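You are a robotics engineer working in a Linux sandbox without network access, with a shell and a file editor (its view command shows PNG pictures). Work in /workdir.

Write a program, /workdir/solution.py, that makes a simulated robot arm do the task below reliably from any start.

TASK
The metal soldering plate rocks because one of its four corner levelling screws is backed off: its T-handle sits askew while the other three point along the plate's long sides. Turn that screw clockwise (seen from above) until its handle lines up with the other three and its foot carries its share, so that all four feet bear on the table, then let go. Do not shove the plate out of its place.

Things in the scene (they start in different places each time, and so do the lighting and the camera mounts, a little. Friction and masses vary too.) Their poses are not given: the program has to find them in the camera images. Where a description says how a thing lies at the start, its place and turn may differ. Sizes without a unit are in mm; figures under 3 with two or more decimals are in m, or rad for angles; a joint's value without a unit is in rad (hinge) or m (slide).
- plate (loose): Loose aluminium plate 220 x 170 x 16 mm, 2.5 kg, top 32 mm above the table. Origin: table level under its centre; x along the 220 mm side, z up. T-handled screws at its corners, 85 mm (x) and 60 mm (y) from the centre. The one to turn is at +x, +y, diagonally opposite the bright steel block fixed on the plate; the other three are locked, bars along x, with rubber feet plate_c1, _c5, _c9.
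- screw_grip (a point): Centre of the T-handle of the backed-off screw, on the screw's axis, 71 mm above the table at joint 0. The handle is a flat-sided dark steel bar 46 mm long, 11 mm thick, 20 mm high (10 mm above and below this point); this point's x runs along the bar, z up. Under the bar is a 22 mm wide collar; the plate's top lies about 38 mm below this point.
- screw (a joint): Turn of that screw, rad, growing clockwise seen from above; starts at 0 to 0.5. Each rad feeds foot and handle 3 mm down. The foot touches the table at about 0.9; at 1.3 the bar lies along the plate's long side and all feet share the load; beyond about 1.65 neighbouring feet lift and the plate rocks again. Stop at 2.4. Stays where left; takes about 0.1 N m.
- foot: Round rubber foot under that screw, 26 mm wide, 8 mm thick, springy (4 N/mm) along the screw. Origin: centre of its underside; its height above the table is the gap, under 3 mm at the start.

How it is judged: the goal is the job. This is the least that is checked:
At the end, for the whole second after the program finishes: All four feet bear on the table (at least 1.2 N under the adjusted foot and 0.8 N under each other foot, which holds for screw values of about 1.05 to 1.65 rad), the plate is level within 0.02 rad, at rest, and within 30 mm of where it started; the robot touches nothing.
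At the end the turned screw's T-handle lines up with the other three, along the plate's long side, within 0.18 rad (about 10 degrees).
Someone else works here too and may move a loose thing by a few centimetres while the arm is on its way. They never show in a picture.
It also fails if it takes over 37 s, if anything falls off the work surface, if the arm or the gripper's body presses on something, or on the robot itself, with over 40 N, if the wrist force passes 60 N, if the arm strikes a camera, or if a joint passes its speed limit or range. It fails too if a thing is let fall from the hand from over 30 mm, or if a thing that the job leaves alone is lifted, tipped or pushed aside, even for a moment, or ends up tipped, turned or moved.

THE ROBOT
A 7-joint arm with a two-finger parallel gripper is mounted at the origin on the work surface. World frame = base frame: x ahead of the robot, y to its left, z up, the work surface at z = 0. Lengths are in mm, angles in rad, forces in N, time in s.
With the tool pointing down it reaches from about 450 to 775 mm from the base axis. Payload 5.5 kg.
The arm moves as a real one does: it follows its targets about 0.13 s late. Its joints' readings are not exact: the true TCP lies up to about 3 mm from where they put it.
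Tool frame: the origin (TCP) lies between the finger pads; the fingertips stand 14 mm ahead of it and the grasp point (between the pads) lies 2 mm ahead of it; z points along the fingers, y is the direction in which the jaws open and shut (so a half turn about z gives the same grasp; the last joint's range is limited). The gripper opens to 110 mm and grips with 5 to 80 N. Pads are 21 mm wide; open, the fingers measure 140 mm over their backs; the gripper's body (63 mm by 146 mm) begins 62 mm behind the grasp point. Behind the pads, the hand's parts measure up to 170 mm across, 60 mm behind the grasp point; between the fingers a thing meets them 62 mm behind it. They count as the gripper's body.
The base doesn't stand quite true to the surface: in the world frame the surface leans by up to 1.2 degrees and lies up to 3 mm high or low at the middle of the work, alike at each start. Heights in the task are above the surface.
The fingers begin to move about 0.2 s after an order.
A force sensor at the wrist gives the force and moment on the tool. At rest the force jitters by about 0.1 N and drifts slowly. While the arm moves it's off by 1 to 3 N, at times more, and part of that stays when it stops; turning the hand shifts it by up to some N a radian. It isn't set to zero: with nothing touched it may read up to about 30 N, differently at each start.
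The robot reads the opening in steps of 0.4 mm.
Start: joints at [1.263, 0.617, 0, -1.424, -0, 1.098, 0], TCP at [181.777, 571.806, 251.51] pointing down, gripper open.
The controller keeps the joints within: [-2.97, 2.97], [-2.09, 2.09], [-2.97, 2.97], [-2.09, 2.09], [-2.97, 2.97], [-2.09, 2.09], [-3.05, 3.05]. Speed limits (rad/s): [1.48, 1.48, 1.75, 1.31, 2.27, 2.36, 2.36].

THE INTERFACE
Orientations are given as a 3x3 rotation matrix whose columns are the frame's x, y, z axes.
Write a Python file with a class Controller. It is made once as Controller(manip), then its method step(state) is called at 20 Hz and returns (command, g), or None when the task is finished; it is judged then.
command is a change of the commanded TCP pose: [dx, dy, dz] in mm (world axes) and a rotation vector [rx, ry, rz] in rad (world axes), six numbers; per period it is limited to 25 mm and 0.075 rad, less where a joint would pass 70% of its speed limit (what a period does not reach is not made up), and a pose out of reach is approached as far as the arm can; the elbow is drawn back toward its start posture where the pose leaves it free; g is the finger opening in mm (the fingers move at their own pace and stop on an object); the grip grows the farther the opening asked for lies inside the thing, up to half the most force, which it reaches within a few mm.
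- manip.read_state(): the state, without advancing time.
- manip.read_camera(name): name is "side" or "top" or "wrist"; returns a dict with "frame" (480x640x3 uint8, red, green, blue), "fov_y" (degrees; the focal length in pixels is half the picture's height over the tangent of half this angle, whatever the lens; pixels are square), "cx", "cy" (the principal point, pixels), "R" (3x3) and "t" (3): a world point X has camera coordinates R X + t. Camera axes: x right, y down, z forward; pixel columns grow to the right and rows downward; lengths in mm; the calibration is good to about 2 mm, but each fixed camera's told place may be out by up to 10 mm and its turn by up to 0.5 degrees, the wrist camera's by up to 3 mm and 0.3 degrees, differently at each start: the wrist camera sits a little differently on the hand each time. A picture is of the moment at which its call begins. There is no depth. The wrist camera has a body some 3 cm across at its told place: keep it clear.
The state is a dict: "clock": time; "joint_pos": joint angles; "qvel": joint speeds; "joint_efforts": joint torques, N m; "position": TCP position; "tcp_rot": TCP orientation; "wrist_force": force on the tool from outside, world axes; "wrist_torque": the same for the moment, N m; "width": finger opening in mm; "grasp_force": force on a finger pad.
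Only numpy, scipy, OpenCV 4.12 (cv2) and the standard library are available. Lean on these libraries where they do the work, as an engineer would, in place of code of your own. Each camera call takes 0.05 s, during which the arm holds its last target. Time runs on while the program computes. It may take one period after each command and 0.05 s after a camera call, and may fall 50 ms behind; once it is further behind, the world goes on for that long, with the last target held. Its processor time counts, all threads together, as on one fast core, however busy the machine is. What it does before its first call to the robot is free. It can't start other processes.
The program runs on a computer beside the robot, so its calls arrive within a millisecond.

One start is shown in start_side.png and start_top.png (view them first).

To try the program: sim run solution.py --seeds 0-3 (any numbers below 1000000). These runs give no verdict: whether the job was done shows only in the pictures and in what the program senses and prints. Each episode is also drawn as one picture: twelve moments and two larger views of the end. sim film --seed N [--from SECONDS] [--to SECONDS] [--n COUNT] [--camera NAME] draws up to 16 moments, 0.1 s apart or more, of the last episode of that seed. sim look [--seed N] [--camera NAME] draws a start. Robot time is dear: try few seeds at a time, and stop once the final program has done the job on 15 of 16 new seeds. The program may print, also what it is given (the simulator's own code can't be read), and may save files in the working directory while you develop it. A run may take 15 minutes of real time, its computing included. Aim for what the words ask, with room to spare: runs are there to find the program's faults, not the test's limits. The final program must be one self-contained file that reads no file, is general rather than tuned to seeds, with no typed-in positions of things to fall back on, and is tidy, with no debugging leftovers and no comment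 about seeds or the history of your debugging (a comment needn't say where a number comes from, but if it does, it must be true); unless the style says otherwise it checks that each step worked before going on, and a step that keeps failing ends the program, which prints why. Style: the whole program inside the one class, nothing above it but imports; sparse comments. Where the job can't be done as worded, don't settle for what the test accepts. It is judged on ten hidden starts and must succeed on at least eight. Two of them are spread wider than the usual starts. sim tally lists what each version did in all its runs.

View /workdir/start_side.png

View /workdir/start_top.png

```bash
cd /workdir; ls -la; sim --help; sim run --help; sim look --help; sim film --help; nproc; python3 -V
```

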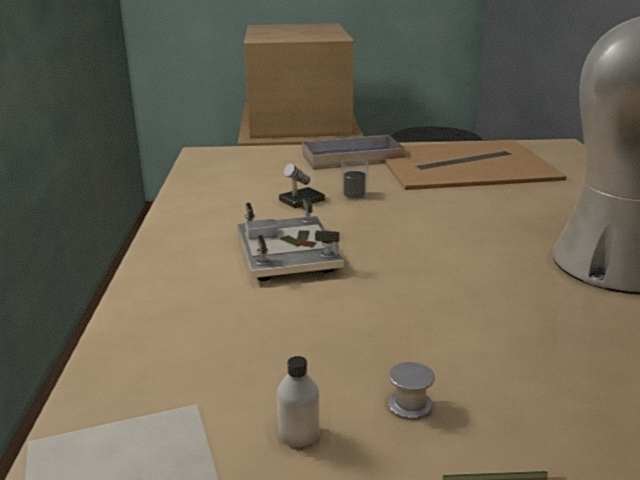

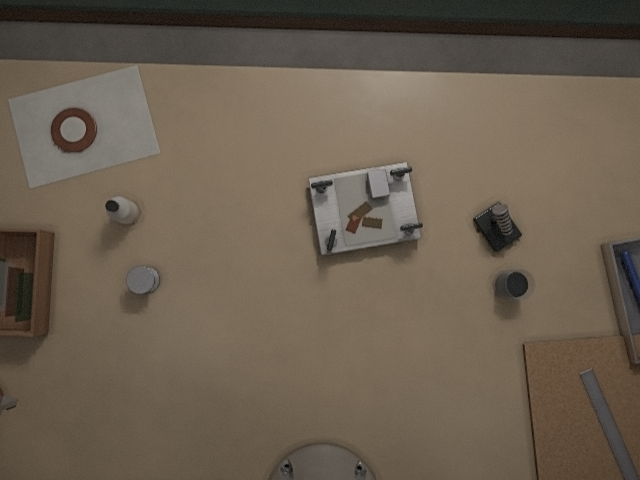

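```text
total 748
drwxr-xr-x  3 agent agent   4096 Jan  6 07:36 .
drwxr-xr-x 23 root  root    4096 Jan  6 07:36 ..
drwxr-xr-x  2 agent agent   4096 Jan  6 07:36 pics
-rw-r--r--  1 agent agent 396733 Jan  1  1970 start_side.png
-rw-r--r--  1 agent agent 353761 Jan  1  1970 start_top.png
usage: sim [-h] {run,look,film,tally} ...

positional arguments:
  {run,look,film,tally}

options:
  -h, --help            show this help message and exit
usage: sim run [-h] [--seeds SEEDS] [--film] program

positional arguments:
  program

options:
  -h, --help     show this help message and exit
  --seeds SEEDS
  --film
usage: sim look [-h] [--seed SEED] [--camera CAMERA]

options:
  -h, --help       show this help message and exit
  --seed SEED
  --camera CAMERA
usage: sim film [-h] [--seed SEED] [--from START] [--to STOP] [--n N]
                [--camera CAMERA]

options:
  -h, --help       show this help message and exit
  --seed SEED
  --from START
  --to STOP
  --n N
  --camera CAMERA
4
Python 3.13.15
```

```bash
cd /workdir; for s in 1 2 3 4 5 6; do sim look --seed $s --camera top; done; sim look --seed 1 --camera wrist; ls pics; sim tally
```

```text
picture: /workdir/pics/look_1.png
picture: /workdir/pics/look_2.png
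picture: /workdir/pics/look_3.png
picture: /workdir/pics/look_4.png
picture: /workdir/pics/look_5.png
picture: /workdir/pics/look_6.png
picture: /workdir/pics/look_7.png
look_1.png
look_2.png
look_3.png
look_4.png
look_5.png
look_6.png
look_7.png
no runs yet
```

```bash
cd /workdir; python3 -c "
import cv2,numpy as np
im=[cv2.imread(f'pics/look_{i}.png') for i in range(1,8)]
print([i.shape for i in im])
cv2.imwrite('m.png',np.vstack([np.hstack(im[0:3]),np.hstack(im[3:6])]))"
```

View /workdir/m.png

View /workdir/pics/look_7.png

```text
[(480, 640, 3), (480, 640, 3), (480, 640, 3), (480, 640, 3), (480, 640, 3), (480, 640, 3), (480, 640, 3)]
```

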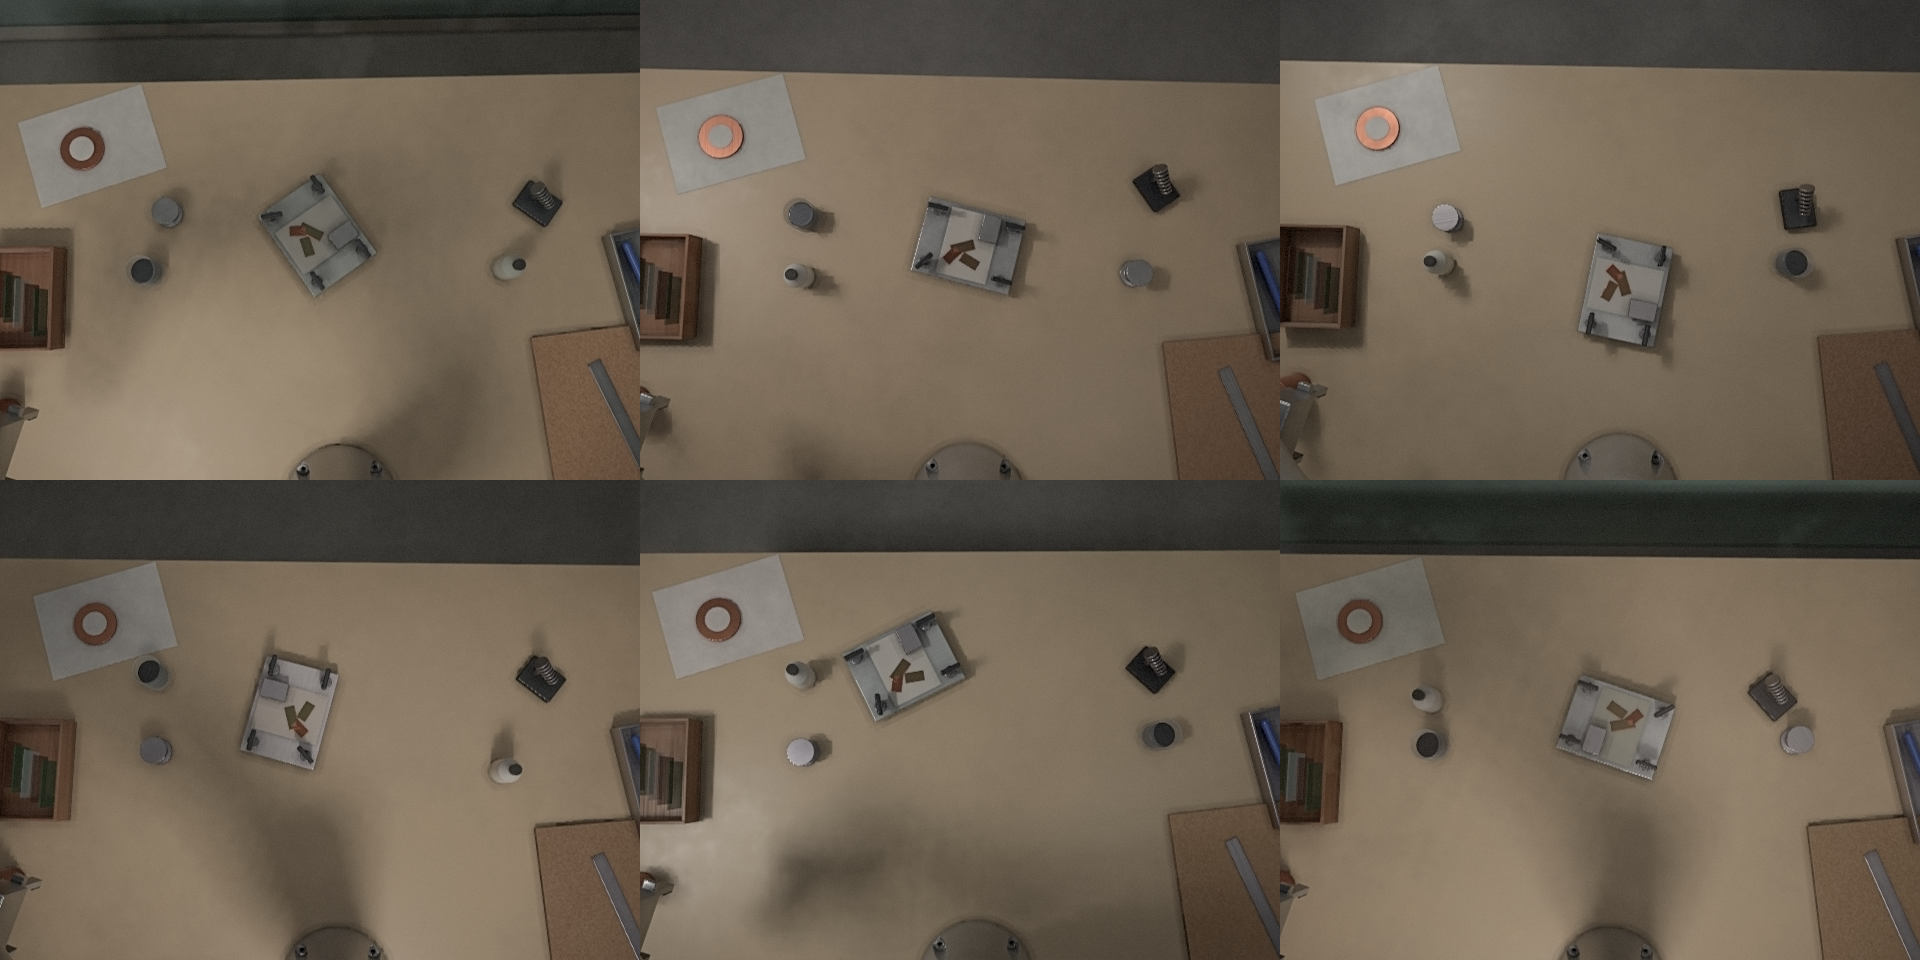

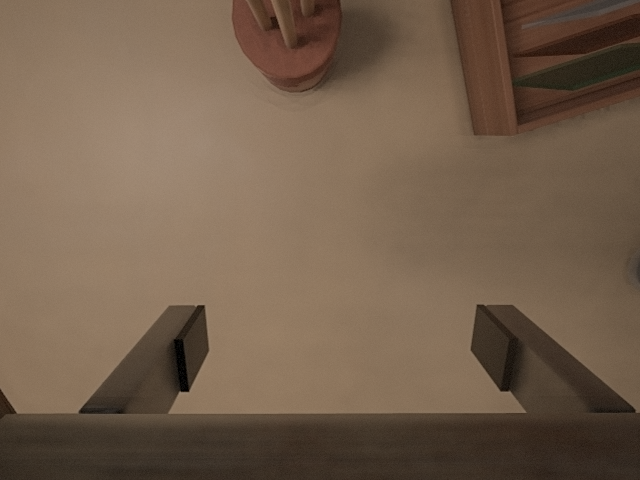

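```bash
cd /workdir; mkdir -p data; cat > probe.py <<'E'
import numpy as np, pickle, time
class Controller:
    def __init__(s, m): s.m=m
    def step(s, st):
        d={n:s.m.read_camera(n) for n in ('top','side','wrist')}
        d['st']=st
        pickle.dump(d,open(f'/workdir/data/p_{time.time_ns()}.pkl','wb'))
        np.set_printoptions(precision=3,suppress=True)
        for n in ('top','side','wrist'):
            c=d[n];R=np.array(c['R']);t=np.array(c['t'])
            print(n,c['fov_y'],c['cx'],c['cy'],-R.T@t,R.ravel())
        T=np.array(st['tcp_rot']);print(T.T@(-R.T@t-st['position']),T.T@R.T)
        print(st)
        return None
E
sim run probe.py --seeds 1-4; ls data
```

```text
seed 1: ran (1.45 s)
  peaks (forces smoothed over 0.04 s; joint_speed as a share of its limit): {'wrist_N': 0.03, 'joint_speed': 0.0}
  printed:
    top 45.20267037111091 314.37917141196084 240.01398659119945 [ 404.701   40.224 1288.476] [-0.02  -1.    -0.015 -0.993  0.022 -0.12   0.12   0.013 -0.993]
    side 39.78713589285801 323.0692358238783 236.50753340843497 [ 601.075 1089.06   566.075] [-0.998  0.055 -0.025  0.046  0.429 -0.902 -0.039 -0.902 -0.43 ]
    wrist 65.85536685301813 314.07528824853193 248.36032266376554 [192.524 647.15  374.124] [ 0.953 -0.303  0.001 -0.29  -0.912  0.291 -0.087 -0.277 -0.957]
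    [ -75.261   12.578 -122.508] [[-0.     0.956  0.292]
     [-1.     0.    -0.001]
     [-0.001 -0.292  0.956]]
    {'clock': 0.0, 'joint_pos': array([ 1.263,  0.617,  0.   , -1.424,  0.   ,  1.098, -0.   ]), 'qvel': array([-0.001, -0.   ,  0.001,  0.001,  0.001,  0.001,  0.   ]), 'joint_efforts': array([  0.148, -60.505,  -0.421,  24.567,  -0.576,   0.079,   0.063]), 'position': array([181.767, 571.797, 251.499]), 'tcp_rot': array([[-0.303, -0.953,  0.   ],
           [-0.953,  0.303,  0.001],
           [-0.002,  0.   , -1.   ]]), 'wrist_force': array([  2.355, -14.499,  -6.644]), 'wrist_torque': array([ 0.022, -0.083,  0.171]), 'grasp_force': 0.0, 'width': 110.467}
seed 2: ran (1.45 s)
  peaks (forces smoothed over 0.04 s; joint_speed as a share of its limit): {'wrist_N': 0.03, 'joint_speed': 0.0}
  printed:
    top 45.20267037111091 314.37917141196084 240.01398659119945 [ 419.574   55.177 1298.487] [ 0.014 -1.     0.015 -0.993 -0.015 -0.118  0.118 -0.013 -0.993]
    side 39.78713589285801 323.0692358238783 236.50753340843497 [ 598.31  1095.251  588.58 ] [-1.     0.021 -0.005  0.013  0.443 -0.896 -0.016 -0.896 -0.444]
    wrist 65.85536685301813 314.07528824853193 248.36032266376554 [192.519 647.15  374.123] [ 0.953 -0.303  0.001 -0.29  -0.912  0.291 -0.087 -0.277 -0.957]
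    [ -75.256   12.558 -122.501] [[-0.     0.956  0.292]
     [-1.     0.    -0.001]
     [-0.001 -0.292  0.956]]
    {'clock': 0.0, 'joint_pos': array([ 1.263,  0.617,  0.   , -1.424, -0.   ,  1.098,  0.   ]), 'qvel': array([ 0.001,  0.   ,  0.001, -0.001,  0.   ,  0.001,  0.   ]), 'joint_efforts': array([  0.137, -60.569,  -0.526,  24.482,  -0.619,   0.057,  -0.011]), 'position': array([181.749, 571.807, 251.505]), 'tcp_rot': array([[-0.303, -0.953,  0.   ],
           [-0.953,  0.303,  0.001],
           [-0.002, -0.   , -1.   ]]), 'wrist_force': array([ -0.587,  -5.662, -22.081]), 'wrist_torque': array([-0.087, -0.311,  0.081]), 'grasp_force': 0.0, 'width': 110.467}
seed 3: ran (1.45 s)
  peaks (forces smoothed over 0.04 s; joint_speed as a share of its limit): {'wrist_N': 0.03, 'joint_speed': 0.0}
  printed:
    top 45.20267037111091 314.37917141196084 240.01398659119945 [ 432.138   38.627 1298.484] [ 0.024 -1.    -0.014 -0.996 -0.022 -0.088  0.087  0.016 -0.996]
    side 39.78713589285801 323.0692358238783 236.50753340843497 [ 580.933 1102.948  553.755] [-0.999  0.034  0.001  0.013  0.397 -0.918 -0.031 -0.917 -0.397]
    wrist 65.85536685301813 314.07528824853193 248.36032266376554 [192.524 647.149 374.124] [ 0.953 -0.303  0.001 -0.29  -0.912  0.291 -0.087 -0.277 -0.957]
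    [ -75.253   12.575 -122.497] [[-0.     0.956  0.292]
     [-1.     0.    -0.001]
     [-0.001 -0.292  0.956]]
    {'clock': 0.0, 'joint_pos': array([ 1.263,  0.617, -0.   , -1.424,  0.   ,  1.098,  0.   ]), 'qvel': array([ 0.   ,  0.001, -0.   , -0.001, -0.   , -0.   , -0.   ]), 'joint_efforts': array([  0.208, -60.539,  -0.489,  24.419,  -0.621,   0.097,   0.078]), 'position': array([181.763, 571.81 , 251.507]), 'tcp_rot': array([[-0.303, -0.953,  0.   ],
           [-0.953,  0.303,  0.002],
           [-0.002,  0.   , -1.   ]]), 'wrist_force': array([ 7.211, -0.125,  0.487]), 'wrist_torque': array([-0.008, -0.094,  0.047]), 'grasp_force': 0.0, 'width': 110.467}
seed 4: ran (1.45 s)
  peaks (forces smoothed over 0.04 s; joint_speed as a share of its limit): {'wrist_N': 0.03, 'joint_speed': 0.0}
  printed:
    top 45.20267037111091 314.37917141196084 240.01398659119945 [ 406.567   26.526 1290.004] [ 0.009 -1.    -0.023 -0.992 -0.007 -0.123  0.123  0.024 -0.992]
    side 39.78713589285801 323.0692358238783 236.50753340843497 [ 616.43  1060.407  580.569] [-0.997  0.073  0.003  0.03   0.438 -0.898 -0.067 -0.896 -0.439]
    wrist 65.85536685301813 314.07528824853193 248.36032266376554 [192.524 647.15  374.124] [ 0.953 -0.303  0.001 -0.29  -0.912  0.291 -0.087 -0.277 -0.957]
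    [ -75.248   12.567 -122.492] [[-0.     0.956  0.292]
     [-1.     0.    -0.001]
     [-0.001 -0.292  0.956]]
    {'clock': 0.0, 'joint_pos': array([ 1.263,  0.617,  0.   , -1.424,  0.   ,  1.098, -0.   ]), 'qvel': array([-0.   , -0.001, -0.001,  0.   ,  0.   ,  0.   , -0.   ]), 'joint_efforts': array([  0.162, -60.625,  -0.515,  24.495,  -0.653,   0.149,  -0.028]), 'position': array([181.765, 571.818, 251.511]), 'tcp_rot': array([[-0.303, -0.953,  0.   ],
           [-0.953,  0.303,  0.002],
           [-0.002,  0.   , -1.   ]]), 'wrist_force': array([-17.837,  -1.405,  -5.445]), 'wrist_torque': array([-0.092,  0.517,  0.209]), 'grasp_force': 0.0, 'width': 110.467}
4 run
p_1799221044140862921.pkl
p_1799221044186249504.pkl
p_1799221044246002217.pkl
p_1799221044414120887.pkl
```

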